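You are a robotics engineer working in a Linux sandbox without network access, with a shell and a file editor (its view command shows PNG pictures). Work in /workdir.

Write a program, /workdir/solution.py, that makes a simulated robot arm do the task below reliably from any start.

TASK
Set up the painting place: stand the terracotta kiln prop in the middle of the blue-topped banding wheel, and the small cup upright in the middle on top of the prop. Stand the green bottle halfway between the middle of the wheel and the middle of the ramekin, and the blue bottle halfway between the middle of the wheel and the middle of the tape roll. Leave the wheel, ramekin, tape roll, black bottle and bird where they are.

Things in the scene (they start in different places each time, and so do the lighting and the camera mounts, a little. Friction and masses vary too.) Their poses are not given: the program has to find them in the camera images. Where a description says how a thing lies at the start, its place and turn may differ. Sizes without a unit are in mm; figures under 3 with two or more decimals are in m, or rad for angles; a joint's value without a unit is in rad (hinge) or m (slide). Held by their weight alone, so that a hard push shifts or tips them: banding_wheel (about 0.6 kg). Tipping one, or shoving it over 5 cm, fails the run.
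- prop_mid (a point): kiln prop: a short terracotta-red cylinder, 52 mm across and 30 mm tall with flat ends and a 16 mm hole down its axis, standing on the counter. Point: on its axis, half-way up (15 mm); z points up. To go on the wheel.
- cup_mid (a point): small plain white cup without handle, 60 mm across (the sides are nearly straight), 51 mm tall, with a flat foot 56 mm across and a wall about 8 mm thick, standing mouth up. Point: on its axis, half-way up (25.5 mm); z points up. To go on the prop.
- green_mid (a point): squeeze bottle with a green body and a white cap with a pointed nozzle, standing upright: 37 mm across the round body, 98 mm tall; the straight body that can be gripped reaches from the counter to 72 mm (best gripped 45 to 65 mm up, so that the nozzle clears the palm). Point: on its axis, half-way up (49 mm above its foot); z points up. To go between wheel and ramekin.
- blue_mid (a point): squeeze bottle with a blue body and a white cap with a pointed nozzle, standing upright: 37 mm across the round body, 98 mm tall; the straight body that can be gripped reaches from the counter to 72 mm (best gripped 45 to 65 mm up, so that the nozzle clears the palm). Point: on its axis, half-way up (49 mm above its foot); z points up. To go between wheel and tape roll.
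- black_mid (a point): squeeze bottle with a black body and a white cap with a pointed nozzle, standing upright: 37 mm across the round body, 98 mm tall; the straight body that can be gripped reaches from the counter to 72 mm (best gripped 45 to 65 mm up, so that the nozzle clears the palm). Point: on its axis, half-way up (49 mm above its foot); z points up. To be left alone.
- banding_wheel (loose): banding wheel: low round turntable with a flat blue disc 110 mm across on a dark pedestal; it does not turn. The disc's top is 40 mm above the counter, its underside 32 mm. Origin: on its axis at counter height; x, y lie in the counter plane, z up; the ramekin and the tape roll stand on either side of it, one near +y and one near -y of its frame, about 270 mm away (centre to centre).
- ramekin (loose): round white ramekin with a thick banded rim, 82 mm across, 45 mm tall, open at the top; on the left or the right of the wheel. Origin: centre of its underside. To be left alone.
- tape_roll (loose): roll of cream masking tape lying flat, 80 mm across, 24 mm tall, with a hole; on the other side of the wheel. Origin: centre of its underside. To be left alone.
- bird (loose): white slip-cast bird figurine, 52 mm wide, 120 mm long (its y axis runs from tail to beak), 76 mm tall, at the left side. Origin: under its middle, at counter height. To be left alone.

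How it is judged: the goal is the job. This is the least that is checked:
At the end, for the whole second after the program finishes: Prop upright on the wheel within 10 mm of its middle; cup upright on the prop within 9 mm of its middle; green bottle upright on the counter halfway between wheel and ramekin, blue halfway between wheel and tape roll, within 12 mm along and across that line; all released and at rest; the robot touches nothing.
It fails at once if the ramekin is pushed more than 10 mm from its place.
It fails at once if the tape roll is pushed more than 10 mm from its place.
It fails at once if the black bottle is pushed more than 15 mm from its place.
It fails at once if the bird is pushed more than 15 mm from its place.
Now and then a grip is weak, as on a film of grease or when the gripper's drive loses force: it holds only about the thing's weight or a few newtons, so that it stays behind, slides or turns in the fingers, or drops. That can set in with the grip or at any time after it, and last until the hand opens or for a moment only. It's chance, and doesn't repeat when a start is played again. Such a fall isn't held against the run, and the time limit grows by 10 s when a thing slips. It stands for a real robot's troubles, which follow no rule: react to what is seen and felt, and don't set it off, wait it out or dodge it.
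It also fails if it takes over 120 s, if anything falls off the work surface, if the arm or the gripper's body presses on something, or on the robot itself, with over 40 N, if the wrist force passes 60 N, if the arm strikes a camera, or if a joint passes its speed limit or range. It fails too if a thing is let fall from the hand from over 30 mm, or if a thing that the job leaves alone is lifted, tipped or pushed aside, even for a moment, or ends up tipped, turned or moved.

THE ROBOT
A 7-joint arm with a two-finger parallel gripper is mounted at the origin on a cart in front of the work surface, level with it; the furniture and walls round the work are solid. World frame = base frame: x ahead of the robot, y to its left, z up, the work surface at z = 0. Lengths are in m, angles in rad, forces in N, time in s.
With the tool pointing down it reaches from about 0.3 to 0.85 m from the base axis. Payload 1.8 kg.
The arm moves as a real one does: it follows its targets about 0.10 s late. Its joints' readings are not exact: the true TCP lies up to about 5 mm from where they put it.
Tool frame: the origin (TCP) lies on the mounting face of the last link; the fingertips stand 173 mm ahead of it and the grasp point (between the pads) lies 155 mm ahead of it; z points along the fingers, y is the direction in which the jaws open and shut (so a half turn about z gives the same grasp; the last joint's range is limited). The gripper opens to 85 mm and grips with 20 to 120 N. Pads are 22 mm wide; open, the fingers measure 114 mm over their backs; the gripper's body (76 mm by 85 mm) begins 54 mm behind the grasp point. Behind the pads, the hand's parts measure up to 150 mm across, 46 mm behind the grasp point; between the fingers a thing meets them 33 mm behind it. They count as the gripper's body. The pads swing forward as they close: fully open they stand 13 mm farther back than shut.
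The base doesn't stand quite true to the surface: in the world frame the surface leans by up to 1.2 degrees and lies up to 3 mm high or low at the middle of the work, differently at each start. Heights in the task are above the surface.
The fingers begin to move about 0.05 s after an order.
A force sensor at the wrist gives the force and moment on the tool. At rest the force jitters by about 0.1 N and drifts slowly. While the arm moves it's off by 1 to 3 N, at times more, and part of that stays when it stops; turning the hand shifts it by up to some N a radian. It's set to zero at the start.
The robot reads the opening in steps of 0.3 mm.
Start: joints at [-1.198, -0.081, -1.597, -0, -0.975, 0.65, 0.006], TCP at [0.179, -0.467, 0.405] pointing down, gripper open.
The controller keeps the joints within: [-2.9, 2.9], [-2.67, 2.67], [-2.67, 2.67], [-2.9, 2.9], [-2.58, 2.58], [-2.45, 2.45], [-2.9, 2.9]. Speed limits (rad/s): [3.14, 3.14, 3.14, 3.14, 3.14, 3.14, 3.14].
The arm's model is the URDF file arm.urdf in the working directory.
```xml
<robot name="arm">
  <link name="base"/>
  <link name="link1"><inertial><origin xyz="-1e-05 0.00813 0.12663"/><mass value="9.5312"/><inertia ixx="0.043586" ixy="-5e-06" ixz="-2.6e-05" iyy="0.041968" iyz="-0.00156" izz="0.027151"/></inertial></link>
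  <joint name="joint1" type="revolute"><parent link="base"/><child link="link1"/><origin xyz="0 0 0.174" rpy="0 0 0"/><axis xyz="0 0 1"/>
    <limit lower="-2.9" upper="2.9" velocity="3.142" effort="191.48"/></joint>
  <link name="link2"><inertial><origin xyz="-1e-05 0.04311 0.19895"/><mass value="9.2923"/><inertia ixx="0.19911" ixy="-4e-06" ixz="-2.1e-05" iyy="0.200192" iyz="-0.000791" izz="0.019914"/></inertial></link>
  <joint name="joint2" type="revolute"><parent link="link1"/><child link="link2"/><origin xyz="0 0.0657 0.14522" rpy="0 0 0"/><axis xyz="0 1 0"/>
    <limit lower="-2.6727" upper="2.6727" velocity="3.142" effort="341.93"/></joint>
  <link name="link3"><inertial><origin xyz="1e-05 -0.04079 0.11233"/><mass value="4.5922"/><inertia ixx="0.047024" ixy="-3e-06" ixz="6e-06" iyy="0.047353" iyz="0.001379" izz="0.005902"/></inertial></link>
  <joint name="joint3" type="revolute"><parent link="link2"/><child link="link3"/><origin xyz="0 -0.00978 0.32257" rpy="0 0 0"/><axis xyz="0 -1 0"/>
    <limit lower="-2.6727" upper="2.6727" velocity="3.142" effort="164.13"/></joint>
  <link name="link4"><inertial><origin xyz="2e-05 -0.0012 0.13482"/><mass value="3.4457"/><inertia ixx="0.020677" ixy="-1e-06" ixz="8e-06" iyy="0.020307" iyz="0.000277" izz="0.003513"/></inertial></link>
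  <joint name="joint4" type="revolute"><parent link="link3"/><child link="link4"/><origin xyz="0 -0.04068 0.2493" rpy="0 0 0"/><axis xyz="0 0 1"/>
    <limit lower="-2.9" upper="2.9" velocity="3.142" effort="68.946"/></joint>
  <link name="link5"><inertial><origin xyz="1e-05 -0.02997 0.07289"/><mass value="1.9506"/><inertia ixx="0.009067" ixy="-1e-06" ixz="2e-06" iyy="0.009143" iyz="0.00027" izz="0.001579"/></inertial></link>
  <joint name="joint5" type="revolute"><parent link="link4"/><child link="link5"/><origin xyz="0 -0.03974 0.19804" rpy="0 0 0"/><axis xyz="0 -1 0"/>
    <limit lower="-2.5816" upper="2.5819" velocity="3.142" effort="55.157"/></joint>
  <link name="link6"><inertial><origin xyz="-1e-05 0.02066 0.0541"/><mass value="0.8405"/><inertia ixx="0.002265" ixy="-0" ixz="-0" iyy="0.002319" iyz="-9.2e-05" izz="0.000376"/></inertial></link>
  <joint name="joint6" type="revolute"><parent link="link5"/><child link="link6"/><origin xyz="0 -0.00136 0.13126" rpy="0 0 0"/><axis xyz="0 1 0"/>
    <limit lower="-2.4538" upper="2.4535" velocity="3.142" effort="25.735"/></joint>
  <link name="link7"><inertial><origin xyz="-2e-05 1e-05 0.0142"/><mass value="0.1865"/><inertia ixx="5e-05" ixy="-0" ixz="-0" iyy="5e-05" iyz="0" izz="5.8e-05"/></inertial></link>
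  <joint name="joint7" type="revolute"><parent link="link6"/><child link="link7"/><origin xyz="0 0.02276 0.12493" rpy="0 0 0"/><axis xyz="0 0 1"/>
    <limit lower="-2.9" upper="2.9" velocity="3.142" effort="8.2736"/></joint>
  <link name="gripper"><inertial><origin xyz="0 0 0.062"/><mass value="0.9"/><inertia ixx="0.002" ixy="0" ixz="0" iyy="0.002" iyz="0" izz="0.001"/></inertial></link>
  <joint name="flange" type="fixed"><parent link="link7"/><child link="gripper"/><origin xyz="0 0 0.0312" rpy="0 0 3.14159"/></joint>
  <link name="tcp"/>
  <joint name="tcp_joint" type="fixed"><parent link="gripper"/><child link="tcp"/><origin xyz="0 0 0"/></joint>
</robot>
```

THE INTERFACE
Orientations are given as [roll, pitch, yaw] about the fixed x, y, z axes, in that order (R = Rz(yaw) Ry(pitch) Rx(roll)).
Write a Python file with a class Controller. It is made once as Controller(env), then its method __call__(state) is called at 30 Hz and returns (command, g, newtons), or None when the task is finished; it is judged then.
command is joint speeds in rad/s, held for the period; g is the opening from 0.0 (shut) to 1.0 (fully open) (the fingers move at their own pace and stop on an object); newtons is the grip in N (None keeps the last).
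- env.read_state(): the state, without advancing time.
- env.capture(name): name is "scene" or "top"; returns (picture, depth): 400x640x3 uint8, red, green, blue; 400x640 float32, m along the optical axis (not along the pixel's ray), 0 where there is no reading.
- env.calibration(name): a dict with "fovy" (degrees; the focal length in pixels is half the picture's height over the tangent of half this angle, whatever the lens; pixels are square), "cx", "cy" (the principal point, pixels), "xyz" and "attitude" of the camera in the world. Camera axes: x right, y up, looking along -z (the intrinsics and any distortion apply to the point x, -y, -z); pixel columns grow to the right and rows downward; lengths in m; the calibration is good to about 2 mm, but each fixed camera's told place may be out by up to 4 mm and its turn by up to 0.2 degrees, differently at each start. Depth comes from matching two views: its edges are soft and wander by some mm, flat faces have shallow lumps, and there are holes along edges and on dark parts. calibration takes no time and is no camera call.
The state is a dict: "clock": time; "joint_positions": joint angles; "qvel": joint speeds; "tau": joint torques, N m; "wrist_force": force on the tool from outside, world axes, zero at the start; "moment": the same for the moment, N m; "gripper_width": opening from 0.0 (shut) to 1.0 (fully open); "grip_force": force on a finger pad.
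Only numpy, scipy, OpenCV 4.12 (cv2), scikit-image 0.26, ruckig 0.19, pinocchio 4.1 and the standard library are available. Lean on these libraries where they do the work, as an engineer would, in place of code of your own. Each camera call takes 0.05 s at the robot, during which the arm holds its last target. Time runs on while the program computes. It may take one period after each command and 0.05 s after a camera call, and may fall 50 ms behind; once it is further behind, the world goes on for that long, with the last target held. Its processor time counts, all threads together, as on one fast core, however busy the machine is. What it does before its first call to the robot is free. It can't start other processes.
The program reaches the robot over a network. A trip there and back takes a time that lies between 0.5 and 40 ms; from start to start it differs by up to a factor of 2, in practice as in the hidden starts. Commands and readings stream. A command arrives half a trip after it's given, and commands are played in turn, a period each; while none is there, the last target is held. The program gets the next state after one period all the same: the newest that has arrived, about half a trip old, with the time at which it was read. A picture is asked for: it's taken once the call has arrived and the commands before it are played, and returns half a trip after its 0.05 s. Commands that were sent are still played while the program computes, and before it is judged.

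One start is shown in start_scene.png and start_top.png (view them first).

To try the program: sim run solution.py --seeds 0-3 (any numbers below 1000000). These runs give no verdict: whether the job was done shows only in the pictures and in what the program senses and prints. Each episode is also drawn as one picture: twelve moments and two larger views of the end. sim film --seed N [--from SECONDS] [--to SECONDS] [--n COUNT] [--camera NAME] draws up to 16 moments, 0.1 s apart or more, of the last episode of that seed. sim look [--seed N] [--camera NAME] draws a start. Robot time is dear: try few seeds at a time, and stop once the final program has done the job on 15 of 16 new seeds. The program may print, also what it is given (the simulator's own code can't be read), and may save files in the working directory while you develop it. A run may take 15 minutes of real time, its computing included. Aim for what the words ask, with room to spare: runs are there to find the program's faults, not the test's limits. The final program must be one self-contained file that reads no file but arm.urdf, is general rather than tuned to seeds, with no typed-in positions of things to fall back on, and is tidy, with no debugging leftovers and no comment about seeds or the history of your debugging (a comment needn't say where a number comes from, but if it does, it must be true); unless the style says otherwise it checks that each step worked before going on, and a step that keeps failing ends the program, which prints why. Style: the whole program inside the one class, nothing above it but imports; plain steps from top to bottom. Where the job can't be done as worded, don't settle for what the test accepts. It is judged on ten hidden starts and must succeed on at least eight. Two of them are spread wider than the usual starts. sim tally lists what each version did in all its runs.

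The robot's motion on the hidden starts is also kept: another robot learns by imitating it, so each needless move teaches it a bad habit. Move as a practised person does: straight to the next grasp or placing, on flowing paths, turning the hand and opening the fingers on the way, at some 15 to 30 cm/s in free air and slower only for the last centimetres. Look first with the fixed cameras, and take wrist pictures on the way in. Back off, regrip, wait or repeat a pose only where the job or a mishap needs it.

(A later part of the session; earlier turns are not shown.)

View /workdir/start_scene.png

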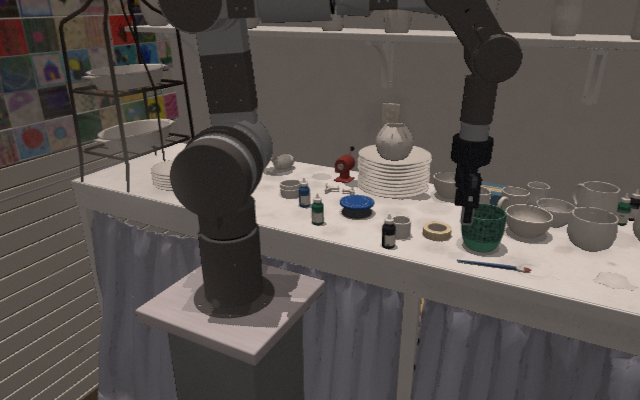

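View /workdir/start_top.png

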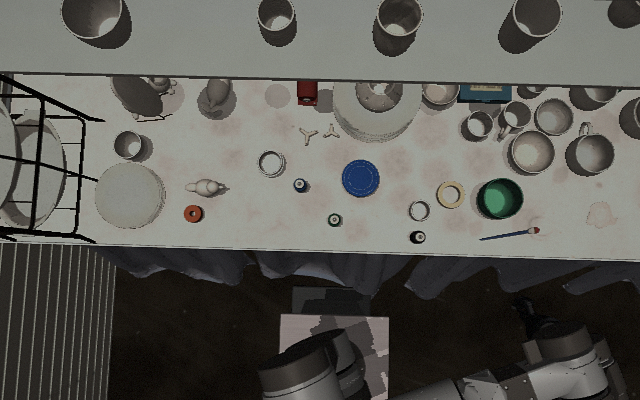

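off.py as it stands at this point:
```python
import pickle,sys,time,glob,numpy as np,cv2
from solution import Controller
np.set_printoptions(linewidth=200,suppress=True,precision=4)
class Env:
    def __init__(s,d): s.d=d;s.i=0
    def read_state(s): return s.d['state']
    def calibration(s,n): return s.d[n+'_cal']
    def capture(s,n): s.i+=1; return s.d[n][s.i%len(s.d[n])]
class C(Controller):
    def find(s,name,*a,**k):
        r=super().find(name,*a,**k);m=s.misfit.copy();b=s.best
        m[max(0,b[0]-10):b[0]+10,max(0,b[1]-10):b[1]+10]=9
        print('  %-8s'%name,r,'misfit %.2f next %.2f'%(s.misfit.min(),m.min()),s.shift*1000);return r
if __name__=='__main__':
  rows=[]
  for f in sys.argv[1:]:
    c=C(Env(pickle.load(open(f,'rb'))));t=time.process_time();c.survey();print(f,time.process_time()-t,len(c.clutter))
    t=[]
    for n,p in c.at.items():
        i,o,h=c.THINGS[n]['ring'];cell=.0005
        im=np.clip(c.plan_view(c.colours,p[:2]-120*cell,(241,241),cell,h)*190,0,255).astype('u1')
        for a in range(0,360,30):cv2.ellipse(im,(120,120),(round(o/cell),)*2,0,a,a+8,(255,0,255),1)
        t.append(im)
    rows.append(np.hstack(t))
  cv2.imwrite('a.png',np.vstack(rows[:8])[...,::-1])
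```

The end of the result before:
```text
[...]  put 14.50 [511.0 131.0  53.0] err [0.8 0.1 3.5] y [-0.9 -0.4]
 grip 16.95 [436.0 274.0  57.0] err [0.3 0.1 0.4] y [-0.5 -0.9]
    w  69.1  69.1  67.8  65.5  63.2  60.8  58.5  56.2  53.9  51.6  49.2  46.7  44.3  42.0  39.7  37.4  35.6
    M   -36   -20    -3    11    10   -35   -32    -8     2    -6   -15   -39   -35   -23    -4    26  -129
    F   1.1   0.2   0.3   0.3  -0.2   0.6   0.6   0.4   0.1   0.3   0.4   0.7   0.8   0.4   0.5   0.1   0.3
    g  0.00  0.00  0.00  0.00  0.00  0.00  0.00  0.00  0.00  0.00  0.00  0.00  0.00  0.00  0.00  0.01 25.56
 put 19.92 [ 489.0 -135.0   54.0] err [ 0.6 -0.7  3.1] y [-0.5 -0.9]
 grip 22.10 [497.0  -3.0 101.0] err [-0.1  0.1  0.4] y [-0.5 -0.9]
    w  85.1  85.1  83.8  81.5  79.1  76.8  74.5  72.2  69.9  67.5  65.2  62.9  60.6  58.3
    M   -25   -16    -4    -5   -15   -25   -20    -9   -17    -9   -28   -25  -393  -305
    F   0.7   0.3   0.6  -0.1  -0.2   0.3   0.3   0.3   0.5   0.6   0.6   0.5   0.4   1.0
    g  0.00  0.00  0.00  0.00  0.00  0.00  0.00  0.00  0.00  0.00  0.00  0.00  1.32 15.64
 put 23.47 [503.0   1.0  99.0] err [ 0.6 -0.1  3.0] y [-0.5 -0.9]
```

```bash
cd /workdir; cat > sh4.py <<'E'
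import sys,pickle,numpy as np
np.set_printoptions(linewidth=220,suppress=True,precision=1,floatmode='fixed')
for s in sys.argv[1:]:
  d=pickle.load(open(f'logs/r{s}.pkl','rb'));L=d['log'];print('seed',s)
  i=0
  while i<len(L):
    j=i
    while j<len(L) and L[j]['where'][:4]==L[i]['where'][:4]: j+=1
    if L[i]['where'][:4]=='put_':
        S=[l for l in L[i-3:j] if l['opening']==0]
        g=np.array([l['grip_force'] for l in S]);w=np.array([l['gripper_width']*85 for l in S])
        print(' carry %.2f'%L[i]['clock'],'g',g.min().round(1),g.max().round(1),'w',w.min().round(1),w.max().round(1))
        if g[2:].min()<22 or np.ptp(w[2:])>1.5:
            S=S[::2]
            print('    z',' '.join('%4.0f'%(l['pos'][2]*1000) for l in S))
            print('    w',' '.join('%4.1f'%(l['gripper_width']*85) for l in S))
            print('    g',' '.join('%4.1f'%(l['grip_force']) for l in S))
            print('    F',' '.join('%4.1f'%(l['wrist_force'][2]) for l in S))
    i=j
E
python sh4.py 2 3 4 5 6 7; python - <<'E'
import pickle
L=pickle.load(open('/workdir/logs/r6.pkl','rb'))['log']
for l in L:
    if 18.9<l['clock']<21.6: print('%.2f'%l['clock'],l['where'],(l['pos']*1000).round(),'%.1f %.1f'%(l['gripper_width']*85,l['grip_force']),l['wrist_force'].round(1),(l['rot'].T@l['moment']).round(2))
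E
```

View /workdir/pics/film_16_6.png

```text
seed 2
 carry 2.88 g 25.1 27.3 w 35.6 35.8
 carry 8.69 g 25.2 27.1 w 35.6 35.6
 carry 12.57 g 0.0 34.5 w 44.6 50.5
    z   25   25   26   28   34   44   57   70   81
    w 50.5 50.3 50.3 49.8 50.0 50.0 50.0 50.0 44.6
    g 25.1 27.5 27.0 34.5 17.9 13.9 12.0  7.8  0.0
    F 12.4  8.7  1.9  3.0  1.5 -1.7 -1.5 -1.4 -0.7
 carry 16.23 g 6.2 31.1 w 49.8 50.3
 carry 23.51 g 13.4 27.5 w 49.8 50.3
 carry 27.69 g 10.3 28.3 w 57.0 57.7
    z   31   31   32   34   40   48   55   62   68   74   80   85   91   96  101  106  111  116  120  125  128  131  134  134  133  130  126  121  116  111  107  105  104  102  100   99   97   97
    w 57.2 57.2 57.2 57.2 57.5 57.7 57.0 57.0 57.0 57.0 57.0 57.0 57.0 57.0 57.0 57.0 57.0 57.0 57.0 57.0 57.0 57.0 57.0 57.0 57.0 57.0 57.0 57.0 57.0 57.0 57.0 57.0 57.0 57.0 57.0 57.0 57.0 57.0
    g 26.9 27.2 27.3 25.2 12.9 10.3 27.0 27.0 27.0 27.0 27.0 27.0 27.0 27.0 27.0 27.0 27.0 27.0 27.0 27.0 27.0 27.0 27.0 27.0 27.0 27.0 27.1 27.1 27.0 27.0 27.0 27.0 27.0 27.0 27.0 27.0 27.0 28.3
    F -0.6  2.0  3.0  2.0  0.1 -2.3 -2.8 -2.4 -1.1 -1.3 -1.2  0.3  0.1 -0.9 -2.3 -3.4 -2.5 -1.3 -1.8 -1.4 -1.8  0.5 -1.2 -2.4  0.2  0.2 -2.0 -0.8 -1.1 -1.8 -1.4 -0.7 -0.8 -2.4 -2.1 -1.7  0.5 14.9
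seed 3
 carry 2.73 g 15.7 26.9 w 35.6 35.8
    z   57   57   58   60   66   75   83   89   94   98  102  105  108  110  112  114  116  118  119  121  122  123  124  124  125  124  124  122  119  114  107   98   90   83   78   72   67   64   61   60   58   56   55   55
    w 35.8 35.8 35.8 35.8 35.8 35.6 35.6 35.8 35.8 35.8 35.8 35.8 35.8 35.8 35.8 35.8 35.8 35.8 35.8 35.8 35.8 35.8 35.8 35.8 35.8 35.8 35.8 35.8 35.8 35.8 35.8 35.8 35.8 35.8 35.8 35.8 35.8 35.8 35.8 35.8 35.8 35.8 35.8 35.6
    g 26.3 25.3 25.2 25.2 25.2 26.9 26.8 18.2 15.9 15.7 15.7 15.7 15.7 15.7 15.7 15.7 15.7 15.7 15.7 15.7 15.7 15.7 15.7 15.7 15.7 15.7 15.7 15.7 15.7 15.7 15.7 15.7 15.7 15.7 15.7 15.7 15.7 15.7 15.7 15.7 15.7 15.7 15.9 25.2
    F  3.9  3.5  3.1  2.6  2.6 -2.3 -3.6 -3.1 -2.0  0.2 -0.8 -2.3 -0.3 -0.9 -0.1 -1.4 -1.1  0.5 -1.0 -0.5 -1.1 -1.1 -0.4 -2.0 -2.3 -0.8 -0.8 -0.3 -1.4 -0.2 -0.7  0.7 -1.7 -2.8 -2.7 -2.5 -2.0 -0.8 -1.3 -1.5 -2.2 -1.0  1.7  6.4
 carry 7.98 g 18.9 26.1 w 35.6 35.8
    z   57   57   58   60   66   76   89  102  113  120  125  128  130  131  131  131  131  130  129  127  125  122  118  113  106   98   90   83   78   72   67   64   61   60   58   56   55   53   51   51
    w 35.6 35.6 35.6 35.6 35.6 35.6 35.6 35.8 35.8 35.8 35.8 35.8 35.8 35.8 35.8 35.8 35.8 35.8 35.8 35.8 35.8 35.8 35.8 35.8 35.8 35.8 35.8 35.8 35.8 35.8 35.8 35.8 35.8 35.8 35.8 35.8 35.8 35.8 35.8 35.6
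    g 25.7 26.1 25.4 25.7 25.6 25.3 20.8 19.1 19.0 19.0 19.0 19.0 19.0 19.0 18.9 19.0 18.9 18.9 18.9 18.9 19.0 19.0 19.0 19.0 19.0 19.0 19.0 19.0 18.9 18.9 18.9 19.0 19.0 19.0 19.0 19.0 19.0 19.0 19.1 25.7
    F  8.0  7.8  1.5  1.4  0.7 -2.6 -2.0 -2.4 -1.4  0.3 -1.2  0.4  0.6 -1.7 -1.4 -2.2 -0.8 -2.0 -1.7 -1.3 -0.9 -0.5 -0.7 -0.6  0.3  0.3 -0.4 -0.1 -1.1 -1.6 -1.3 -0.8 -1.9 -1.9 -1.5 -1.2 -0.9 -1.4  1.1 13.3
 carry 13.07 g 23.8 29.4 w 50.3 50.5
 carry 17.82 g 27.3 28.6 w 59.0 59.0
seed 4
 carry 3.23 g 7.1 29.3 w 49.8 50.3
 carry 7.68 g 19.8 26.6 w 35.8 36.1
    z   57   57   58   60   66   74   81   87   91   94   96   98   99   98   97   93   89   84   79   73   68   64   62   60   58   57   55   53   52   50   48   47   47
    w 35.8 35.8 35.8 35.8 35.8 35.8 35.8 36.1 36.1 36.1 36.1 36.1 36.1 36.1 36.1 36.1 36.1 36.1 36.1 36.1 36.1 36.1 36.1 36.1 36.1 36.1 36.1 36.1 36.1 36.1 36.1 36.1 36.1
    g 25.0 25.7 25.4 25.6 25.5 25.3 25.3 20.3 19.9 19.9 19.8 19.8 19.8 19.8 19.8 19.8 19.8 19.8 19.8 19.8 19.8 19.8 19.8 19.8 19.8 19.8 19.8 20.0 19.8 19.9 19.8 24.8 26.6
    F  4.7  4.4  0.8  1.8  1.1 -2.2 -3.3 -1.0 -0.6 -1.0  0.2 -0.3 -1.8 -0.3 -1.5 -1.5 -1.1 -0.8 -0.3 -1.2 -1.5 -1.9 -0.3  0.0 -0.4 -1.4 -0.9  1.8  2.3  2.1  2.6  2.9 19.8
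 carry 11.97 g 0.0 27.7 w 57.0 59.3
    z   31   31   32   34   40   50   64   81   97
    w 58.8 58.8 58.8 58.8 59.0 59.3 59.3 59.3 59.0
    g 25.2 27.3 27.3 27.2 14.6  3.5  2.9  2.2  1.0
    F  6.6  2.8  1.9  2.1  0.3 -1.5 -2.0 -1.1 -1.1
 carry 15.25 g 24.4 28.6 w 58.5 58.8
 carry 20.21 g 25.2 26.8 w 35.6 35.6
seed 5
 carry 3.93 g 26.2 27.8 w 51.0 51.0
 carry 7.62 g 5.1 29.7 w 57.2 58.3
 carry 11.93 g 25.0 26.2 w 35.6 35.6
 carry 17.08 g 25.1 26.1 w 35.6 35.6
 carry 22.23 g 15.6 29.1 w 58.0 58.3
seed 6
 carry 2.87 g 26.3 27.8 w 51.3 51.3
 carry 7.62 g 25.0 26.2 w 35.6 35.6
 carry 12.50 g 25.3 27.6 w 35.3 35.6
 carry 17.75 g 1.7 36.3 w 58.5 59.8
    z   31   31   32   34   40   48   57   64   72   79   86   93  100  106  112  118  123  128  132  134  134  131  126  121  119
    w 59.0 59.0 59.0 59.0 59.5 59.8 59.8 59.8 58.5 58.5 58.5 58.5 58.5 58.5 58.5 58.5 58.5 58.5 58.5 58.5 58.5 58.5 58.5 58.5 58.5
    g 27.7 27.2 27.4 27.4 10.8  4.1  2.7  1.7 27.9 30.2 30.2 30.2 30.2 30.2 30.2 30.2 30.2 30.2 30.2 30.2 30.2 30.2 30.2 30.2 36.3
    F -1.1 -0.3  3.0  2.1  0.8 -1.3 -1.1 -1.1 -1.6 -3.1 -2.4 -2.0 -1.1 -0.3 -1.1 -1.3 -0.4  0.7 -0.4 -0.3  0.3 -0.9  0.5 -0.0 42.3
 carry 24.93 g 27.1 29.2 w 59.0 59.0
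seed 7
 carry 2.85 g 21.6 26.9 w 35.3 35.3
 carry 7.67 g 25.3 26.5 w 35.6 35.6
 carry 13.05 g 26.3 28.8 w 51.6 51.6
 carry 17.33 g 24.0 28.7 w 58.8 58.8
18.92 put_down [558.  49. 134.] 58.5 30.2 [-1.5 -1.3 -0.3] [ 0.03 -0.03 -0.01]
18.95 put_down [562.  55. 134.] 58.5 30.2 [-0.6  0.7 -1.2] [ 0.04 -0.04  0.01]
18.98 put_down [566.  60. 134.] 58.5 30.2 [-0.   0.5  0.3] [ 0.07 -0.03 -0.  ]
19.02 put_down [570.  64. 133.] 58.5 30.2 [-0.9  1.4 -0.2] [ 0.08 -0.04  0.01]
19.05 put_down [572.  67. 131.] 58.5 30.2 [-0.2  3.3 -0.9] [ 0.1  -0.05  0.01]
19.08 put_down [574.  69. 129.] 58.5 30.2 [-1.1  1.2  0.2] [ 0.12 -0.05 -0.01]
19.12 put_down [575.  71. 126.] 58.5 30.2 [ 0.3 -0.2  0.5] [ 0.12 -0.06 -0.  ]
19.15 put_down [576.  72. 124.] 58.5 30.2 [-1.1  0.1 -1.1] [ 0.13 -0.06 -0.  ]
19.18 put_down [576.  72. 121.] 58.5 30.2 [-1.   1.3 -0. ] [ 0.11 -0.05  0.  ]
19.22 put_down [576.  73. 119.] 58.5 30.2 [-0.3  1.1 -1.7] [ 0.12 -0.06 -0.01]
19.25 put_down/wait [576.  73. 119.] 58.5 36.3 [-0.9 -2.6 42.3] [-0.33  1.11 -0.  ]
19.28 put_down/wait [576.  73. 119.] 58.5 30.6 [-3.9  0.7  5.9] [-0.42 -0.24 -0.02]
19.32 put_down [576.  73. 119.] 58.5 32.1 [-5.3 -1.7 23.7] [-1.11 -0.14 -0.02]
19.35 put_down [576.  73. 119.] 58.5 32.8 [-6.2 -3.2 30.9] [-1.39 -0.09 -0.04]
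19.38 put_down [576.  73. 119.] 59.8 0.4 [-4.1 -1.3  3.9] [-0.42 -0.14  0.01]
19.42 put_down [576.  73. 119.] 64.2 0.0 [3.5 0.2 0.9] [0.25 0.09 0.  ]
19.45 put_down [576.  73. 119.] 68.8 0.0 [-0.2 -0.1 -1.4] [ 0.02 -0.06 -0.  ]
19.48 withdraw/follow [576.  73. 119.] 73.5 0.0 [-3.4  0.1 -1.7] [-0.2  -0.15  0.01]
19.52 withdraw/follow [576.  73. 119.] 77.9 0.0 [-0.3 -0.1 -0.4] [ 0.05  0.   -0.  ]
19.55 withdraw/follow [576.  73. 120.] 82.2 0.0 [ 1.3 -0.4  1.2] [0.1  0.05 0.01]
19.58 withdraw/follow [576.  72. 122.] 83.8 0.0 [ 0.5 -0.2  1.9] [0.05 0.02 0.  ]
19.62 withdraw/follow [576.  72. 124.] 84.0 0.0 [0.5 0.1 1.4] [ 0.05 -0.01  0.  ]
19.65 withdraw/follow [576.  72. 128.] 84.0 0.0 [-0.1  0.9 -0.3] [ 0.01 -0.04  0.  ]
19.68 withdraw/follow [576.  72. 132.] 84.0 0.0 [-1.3  0.2 -0.9] [-0.08 -0.07  0.01]
19.72 withdraw/follow [576.  72. 138.] 84.0 0.0 [0.4 0.4 0.2] [ 0.02 -0.01 -0.  ]
19.75 withdraw/follow [576.  72. 144.] 84.0 0.0 [ 1.   0.4 -1.1] [ 0.09 -0.    0.  ]
19.78 withdraw/follow [576.  72. 152.] 84.0 0.0 [ 1.  -0.1 -2.4] [ 0.05 -0.01  0.01]
19.82 withdraw/follow [575.  72. 160.] 84.0 0.0 [ 0.1  0.2 -2.3] [-0.02 -0.04  0.01]
19.85 withdraw/follow [575.  72. 169.] 84.0 0.0 [ 0.8  0.8 -3.2] [ 0.   -0.04  0.01]
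19.88 withdraw/follow [574.  72. 179.] 84.0 0.0 [ 0.4 -0.2 -2.4] [ 0.01 -0.02  0.01]
19.92 withdraw/follow [572.  72. 188.] 84.0 0.0 [-0.7  0.8 -2.2] [ 0.04 -0.01  0.  ]
19.95 withdraw/follow [570.  72. 198.] 84.0 0.0 [ 1.3  1.8 -1.4] [ 0.04 -0.01  0.  ]
19.98 withdraw/follow [568.  71. 208.] 84.0 0.0 [0.1 1.1 0.2] [ 0.04 -0.01  0.  ]
20.02 withdraw/follow [566.  71. 218.] 84.0 0.0 [0.9 0.5 2. ] [ 0.04 -0.01 -0.  ]
20.05 withdraw/follow [563.  71. 227.] 84.0 0.0 [1.1 1.8 1.7] [ 0.05 -0.    0.01]
20.08 withdraw/follow [559.  70. 236.] 84.0 0.0 [0.8 0.7 1.2] [ 0.05 -0.    0.  ]
20.12 withdraw/follow [555.  70. 246.] 84.0 0.0 [ 0.5 -0.3  0.8] [ 0.05 -0.   -0.  ]
20.15 withdraw/follow [550.  69. 254.] 84.0 0.0 [0.7 1.  1.5] [ 0.05 -0.01  0.  ]
20.18 withdraw/follow [545.  69. 263.] 84.0 0.0 [0.7 0.4 2.2] [ 0.05 -0.01  0.02]
20.22 withdraw/follow [539.  68. 271.] 84.0 0.0 [-0.1 -0.3  1.3] [ 0.05 -0.    0.  ]
20.25 withdraw/follow [533.  67. 279.] 84.0 0.0 [ 0.4 -0.1  0.1] [ 0.05 -0.01  0.01]
20.28 withdraw/follow [527.  66. 287.] 84.0 0.0 [ 0.1 -0.7  0.1] [ 0.04 -0.   -0.  ]
20.32 withdraw/follow [520.  65. 294.] 84.0 0.0 [-0.4  2.4 -1.2] [ 0.03 -0.01  0.01]
20.35 withdraw/follow [513.  65. 301.] 84.0 0.0 [-0.8  0.7 -1.2] [ 0.02 -0.03 -0.  ]
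20.38 withdraw/follow [506.  64. 308.] 84.0 0.0 [ 0.2  1.4 -1.4] [ 0.01 -0.03  0.01]
20.42 withdraw/follow [498.  63. 314.] 84.0 0.0 [1.7 0.7 0.2] [ 0.05 -0.01  0.01]
20.45 withdraw/follow [490.  62. 321.] 84.0 0.0 [1.5 1.9 2.2] [0.04 0.01 0.01]
20.48 withdraw/follow [483.  61. 327.] 84.0 0.0 [0.5 1.2 1. ] [ 0.04 -0.01 -0.  ]
20.52 withdraw/follow [474.  60. 332.] 84.0 0.0 [-0.4  1.6  0.7] [ 0.03 -0.01  0.01]
20.55 withdraw/follow [466.  59. 338.] 84.0 0.0 [-0.2  0.4  2. ] [ 0.01 -0.02  0.  ]
20.58 withdraw/follow [458.  58. 343.] 84.0 0.0 [0.8 0.4 1.6] [ 0.01 -0.02  0.01]
20.62 withdraw/follow [449.  57. 349.] 84.0 0.0 [-2.  -0.   0.2] [ 0.01 -0.02  0.  ]
20.65 withdraw/follow [441.  55. 354.] 84.0 0.0 [-0.5  0.9 -0.6] [ 0.02 -0.03  0.  ]
20.68 withdraw/follow [432.  54. 358.] 84.0 0.0 [-2.4  0.  -0.1] [ 0.02 -0.02  0.  ]
20.72 withdraw/follow [423.  53. 363.] 84.0 0.0 [-0.4  0.3  1.1] [ 0.02 -0.01  0.01]
20.75 withdraw/follow [414.  52. 367.] 84.0 0.0 [-0.6 -0.2  1.4] [ 0.01 -0.01  0.  ]
20.78 withdraw/follow [405.  51. 371.] 84.0 0.0 [-0.9 -0.3  1. ] [ 0.01 -0.03  0.01]
20.82 withdraw/follow [396.  50. 374.] 84.0 0.0 [-1.1 -1.7  0.6] [ 0.02 -0.02  0.  ]
20.85 withdraw/follow [387.  49. 376.] 84.0 0.0 [-1.2 -0.1  1.6] [ 0.   -0.02 -0.  ]
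20.88 withdraw/follow [378.  47. 378.] 84.0 0.0 [-0.1 -0.   1.3] [ 0.02 -0.01  0.  ]
20.92 withdraw/follow [369.  46. 378.] 84.0 0.0 [-0.5  0.7  1.8] [ 0.01 -0.02  0.  ]
20.95 withdraw/follow [362.  45. 378.] 84.0 0.0 [0.7 1.5 1.2] [ 0.   -0.03  0.  ]
20.98 withdraw/follow [355.  45. 375.] 84.0 0.0 [-1.3  1.5  1.3] [-0.   -0.03  0.  ]
21.02 withdraw/follow [350.  44. 372.] 84.0 0.0 [-1.6 -0.6  1.5] [-0.03 -0.04 -0.  ]
21.05 withdraw/follow [345.  43. 366.] 84.0 0.0 [-2.2 -1.4  1.3] [-0.08 -0.06  0.01]
21.08 withdraw/follow [342.  43. 360.] 84.0 0.0 [-0.3  0.2  1.7] [-0.07 -0.06  0.  ]
21.12 withdraw/follow [339.  43. 352.] 84.0 0.0 [-0.6 -0.8  2.2] [-0.06 -0.05 -0.  ]
21.15 withdraw/follow [338.  42. 343.] 84.0 0.0 [-2.1 -0.2  0.9] [-0.06 -0.06  0.01]
21.18 withdraw/follow [337.  42. 334.] 84.0 0.0 [-1.8  0.   0.9] [-0.07 -0.06  0.  ]
21.22 withdraw/follow [337.  42. 324.] 84.0 0.0 [-0.7  0.8  0.1] [-0.07 -0.06  0.  ]
21.25 withdraw/follow [337.  42. 314.] 84.0 0.0 [-0.6  1.8  0.3] [-0.06 -0.06  0.01]
21.28 withdraw/follow [337.  42. 304.] 84.0 0.0 [-0.7  1.6 -0.7] [-0.02 -0.03 -0.  ]
21.32 withdraw/follow [337.  42. 294.] 84.0 0.0 [0.2 1.6 0.1] [ 0.01 -0.03  0.  ]
21.35 withdraw/follow [337.  42. 284.] 84.0 0.0 [-0.6  2.  -0.2] [-0.02 -0.04  0.01]
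21.38 withdraw/follow [337.  42. 274.] 84.0 0.0 [0.5 1.  0.5] [-0.05 -0.06  0.  ]
21.42 withdraw/follow [337.  42. 264.] 84.0 0.0 [ 0.3  1.2 -0.8] [-0.02 -0.04 -0.  ]
21.45 withdraw/follow [337.  42. 255.] 84.0 0.0 [1.1 1.2 1.4] [ 0.   -0.03  0.01]
21.48 withdraw/follow [337.  42. 245.] 84.0 0.0 [0.8 1.2 0.3] [ 0.   -0.03  0.01]
21.52 withdraw/follow [337.  42. 237.] 84.0 0.0 [1.2 1.4 0.2] [ 0.02 -0.03  0.  ]
21.55 withdraw/follow [337.  42. 229.] 84.0 0.0 [ 0.3 -1.3  0.6] [ 0.01 -0.03  0.01]
21.58 withdraw/follow [337.  42. 222.] 84.0 0.0 [-0.9 -1.5 -0.3] [ 0.01 -0.03  0.  ]
```

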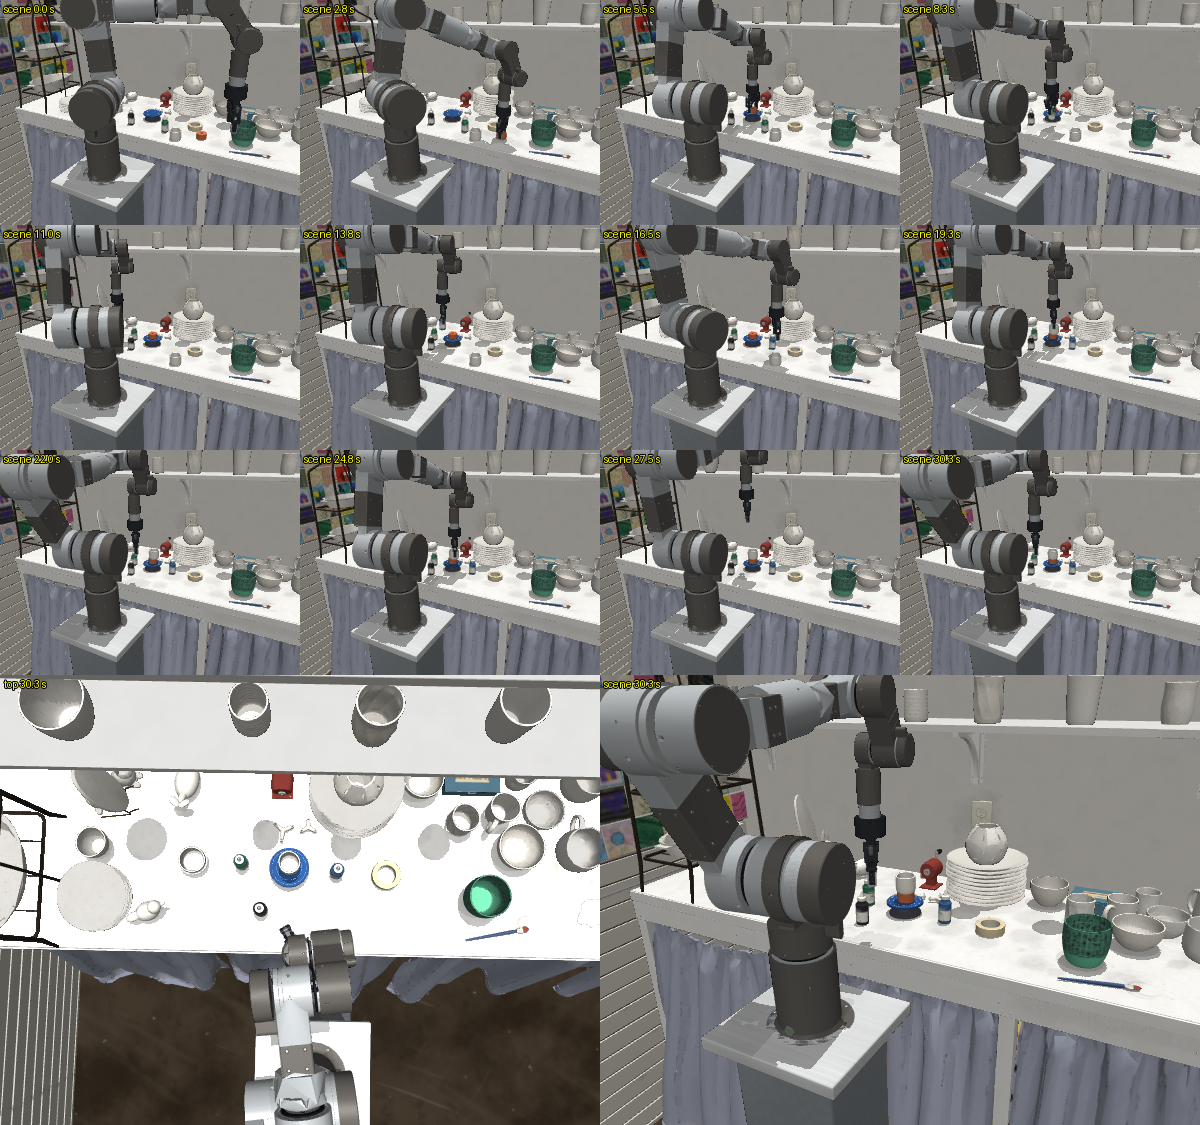

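```bash
cd /workdir; python - <<'E'
import pickle,numpy as np,cv2
from off import *
for s in (0,1):
    L=pickle.load(open(f'logs/r{s}.pkl','rb'))['log'];g=[round(l['grip_force']) for l in L if l['opening']==0];print(s,min(g),sorted(g)[:12])
for s in range(2,8):
    q=np.array([l['q'] for l in pickle.load(open(f'logs/r{s}.pkl','rb'))['log']]);print(q.min(0).round(2),q.max(0).round(2))
acc={'cup':[],'ramekin':[]}
for s in range(8):
    c=Controller(Env(pickle.load(open(f'data/s{s}.pkl','rb'))));c.survey()
    k=c.clutter;print(s,k[(k[:,3]>.125)&(k[:,0]<.6)&(abs(k[:,1])<.55)&(k[:,1]>-.35)][:5])
    for n in acc:
        p=c.at[n];im=c.plan_view(c.colours,p[:2]-110*.0005,(221,221),.0005,c.THINGS[n]['height'])
        a=np.degrees(np.arctan2(*(p[:2]-c.eye[:2])))
        im=cv2.warpAffine(im,cv2.getRotationMatrix2D((110,110),a,1),(221,221));acc[n].append(im)
        if n=='ramekin':print('   ',np.linalg.norm(p[:2]-c.eye[:2]))
rows=[np.hstack(v+[np.mean(v,0)]) for v in acc.values()]
for r in rows:
    for i in range(9):
        for rad in (60,82):
            for a in range(0,360,45):cv2.ellipse(r,(110+221*i,110),(rad,rad),0,a-3,a+3,(1.3,0,1.3),1)
cv2.imwrite('a.png',np.clip(np.vstack(rows)*200,0,255).astype('u1')[...,::-1])
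E
```

View /workdir/a.png

```text
0 40 [40, 40, 40, 40, 40, 40, 40, 40, 40, 40, 40, 40]
1 11 [11, 11, 38, 40, 40, 40, 40, 40, 40, 40, 40, 40]
[-1.2  -0.61 -2.08 -0.   -1.23  0.37  0.01] [ 0.73  0.44 -1.39  0.02 -0.71  0.73  1.89]
[-1.2  -0.56 -2.06 -0.01 -1.2   0.38 -0.51] [ 0.68  0.33 -1.49  0.01 -0.73  0.73  1.62]
[-1.2  -0.5  -2.03 -0.01 -1.19  0.33  0.01] [ 0.66  0.42 -1.43  0.   -0.72  0.76  1.86]
[-1.2  -0.53 -2.04 -0.   -1.17  0.35  0.01] [ 0.55  0.23 -1.6   0.02 -0.76  0.65  1.45]
[-1.2  -0.52 -2.03 -0.01 -1.22  0.33  0.01] [ 0.64  0.43 -1.39  0.01 -0.72  0.79  1.91]
[-1.2  -0.57 -2.06 -0.   -1.2   0.34  0.01] [ 0.79  0.39 -1.45  0.02 -0.72  0.65  2.02]
0 [[0.3592 0.0668 0.002  0.3598]]
    0.37254914155462404
1 [[0.3629 0.0581 0.002  0.357 ]]
    0.4290825798925701
2 [[0.3553 0.0515 0.002  0.3593]]
    0.331668443636964
3 [[0.3605 0.0425 0.002  0.3608]]
    0.3807895984092474
4 [[0.3635 0.0529 0.002  0.3439]]
    0.3538423858819489
5 [[0.3389 0.054  0.002  0.3236]]
    0.27694804867787903
6 [[0.349  0.0324 0.002  0.3321]]
    0.39047020677681316
7 [[0.375  0.0673 0.002  0.3611]]
    0.23082307299033106
```

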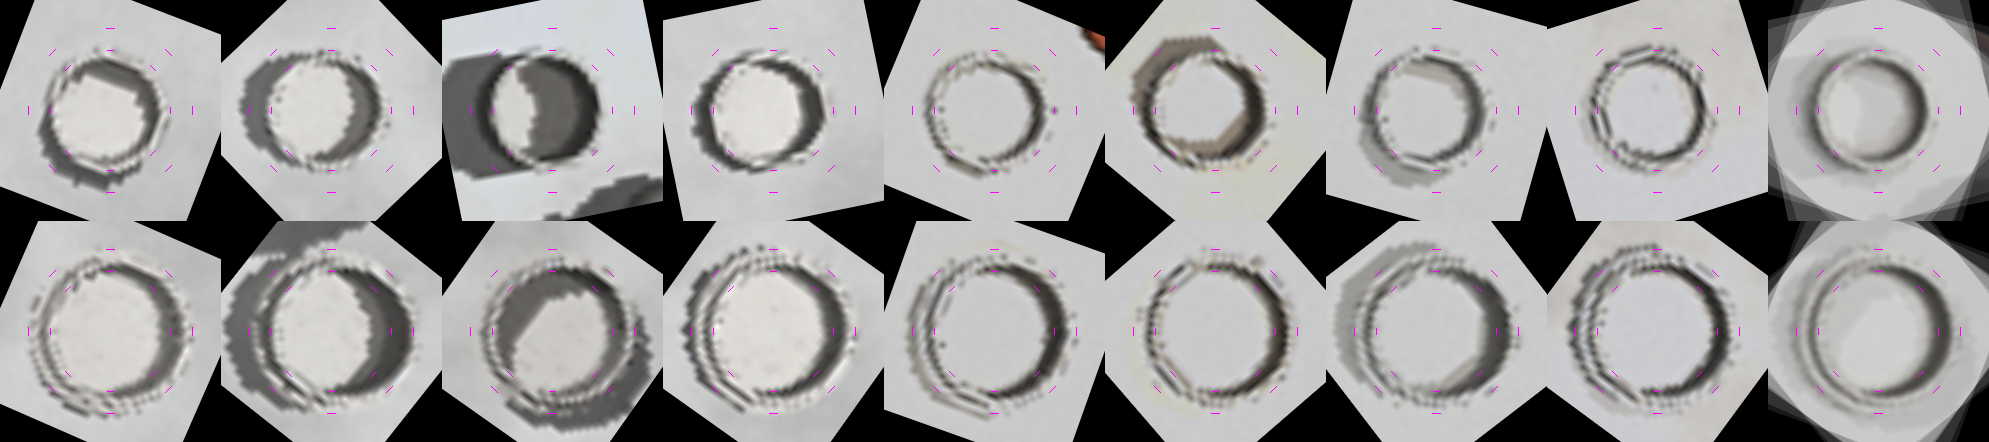

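```bash
cd /workdir; python - <<'E'
import pickle,numpy as np,cv2
from off import *
np.set_printoptions(precision=1)
cs=[]
for s in range(8):
    c=Controller(Env(pickle.load(open(f'data/s{s}.pkl','rb'))));c.survey();cs.append(c)
print('tape',np.array([np.linalg.norm(c.at['tape']-c.at['wheel']) for c in cs])*1000)
def ang(c,p):
    a=c.at['tape']-c.at['wheel'];b=c.at['wheel']-p;return np.cross(a,b)[2]/np.linalg.norm(a)
for ring in [(31,35),(32,36),(33,36),(33,37),(34,37),(34,38),(35,39),(35,40),(37,41)]:
    Controller.THINGS['ramekin']['ring']=(ring[0]/1000,ring[1]/1000,.045)
    P=[c.find('ramekin') for c in cs]
    print(ring,np.array([np.linalg.norm(p-c.at['wheel']) for p,c in zip(P,cs)])*1000,np.array([ang(c,p) for p,c in zip(P,cs)])*1000)
for ring in [(23,27),(24,28),(25,28),(25,29),(26,29),(26,30),(27,30)]:
    Controller.THINGS['cup']['ring']=(ring[0]/1000,ring[1]/1000,.051)
    print(ring,np.array([(c.find('cup')-c.at['cup'])[:2] for c in cs]).ravel()*1000)
E
```

```text
tape [272.1 268.6 270.3 268.3 268.6 268.8 272.8 272.5]
(31, 35) [267.4 275.2 268.1 273.7 269.6 269.5 273.6 272.3] [ 5.7 -0.2  1.1 -1.2  5.8  3.1 -5.   2. ]
(32, 36) [267.7 273.6 267.6 273.7 270.  269.4 272.5 271.3] [ 4.2 -0.4  0.6 -1.2  3.3  5.1 -4.5  1.9]
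(33, 36) [267.3 273.5 267.7 273.2 270.1 268.8 271.5 270.8] [ 3.6 -0.9  0.1 -1.2  2.8  5.5 -4.1  1.8]
(33, 37) [267.7 274.  267.1 273.7 271.  269.4 272.  271.2] [ 4.2 -1.   0.5 -1.2  3.5  5.1 -4.   2.4]
(34, 37) [267.3 274.  266.7 274.2 271.5 269.9 271.5 271.2] [ 3.6 -1.   0.4 -0.8  3.6  5.1 -4.1  2.9]
(34, 38) [268.7 274.2 265.5 275.3 272.5 270.9 272.1 272.1] [ 4.4 -0.   1.2 -0.3  3.7  4.7 -5.   4.5]
(35, 39) [263.9 273.7 264.7 269.1 265.9 265.1 272.2 267.1] [ 0.3  2.6 -3.  -4.   0.6  8.2 -6.5 -1.6]
(35, 40) [263.3 266.4 264.3 269.1 265.9 265.1 267.8 267.6] [ 0.7 -3.7 -3.5 -4.   0.6  8.2 -0.7 -1.5]
(37, 41) [263.2 268.6 263.7 270.1 267.  264.6 267.3 267.5] [ 1.2 -3.  -3.1 -3.6  0.2  8.1 -1.3 -0. ]
(23, 27) [ 2.  -4.   3.  -0.5 -4.5  1.5 -0.5  3.  -0.5 -3.   3.  -1.5 -4.  -0.5  1.  -3.5]
(24, 28) [ 1.5 -2.   1.  -1.  -1.   0.  -0.5  1.  -0.5 -2.   1.  -1.  -2.  -0.5  1.5 -3.5]
(25, 28) [ 0.  -1.   0.   0.  -0.5 -0.5  0.   0.  -1.  -0.5  0.5  0.  -0.5  0.5  3.   7.5]
(25, 29) [ 0.  -0.5 -0.5  0.  -0.5 -0.5  0.   0.  -0.5  0.   0.   0.5  0.   0.5 -0.5  0. ]
(26, 29) [-0.5 -1.  -1.   0.5 -0.5 -0.5  0.  -0.5 -0.5  0.5 -0.5  1.   0.   1.  -1.5  0.5]
(26, 30) [-0.5 -0.5 -0.5  0.5 -0.5  0.   0.5 -0.5  0.   0.5  0.   0.5  0.   0.5 -1.   0.5]
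(27, 30) [-1.  -0.5 -1.   0.5 -0.5  0.5  0.5 -0.5  0.   1.   0.   1.   0.   1.  -1.   0.5]
```

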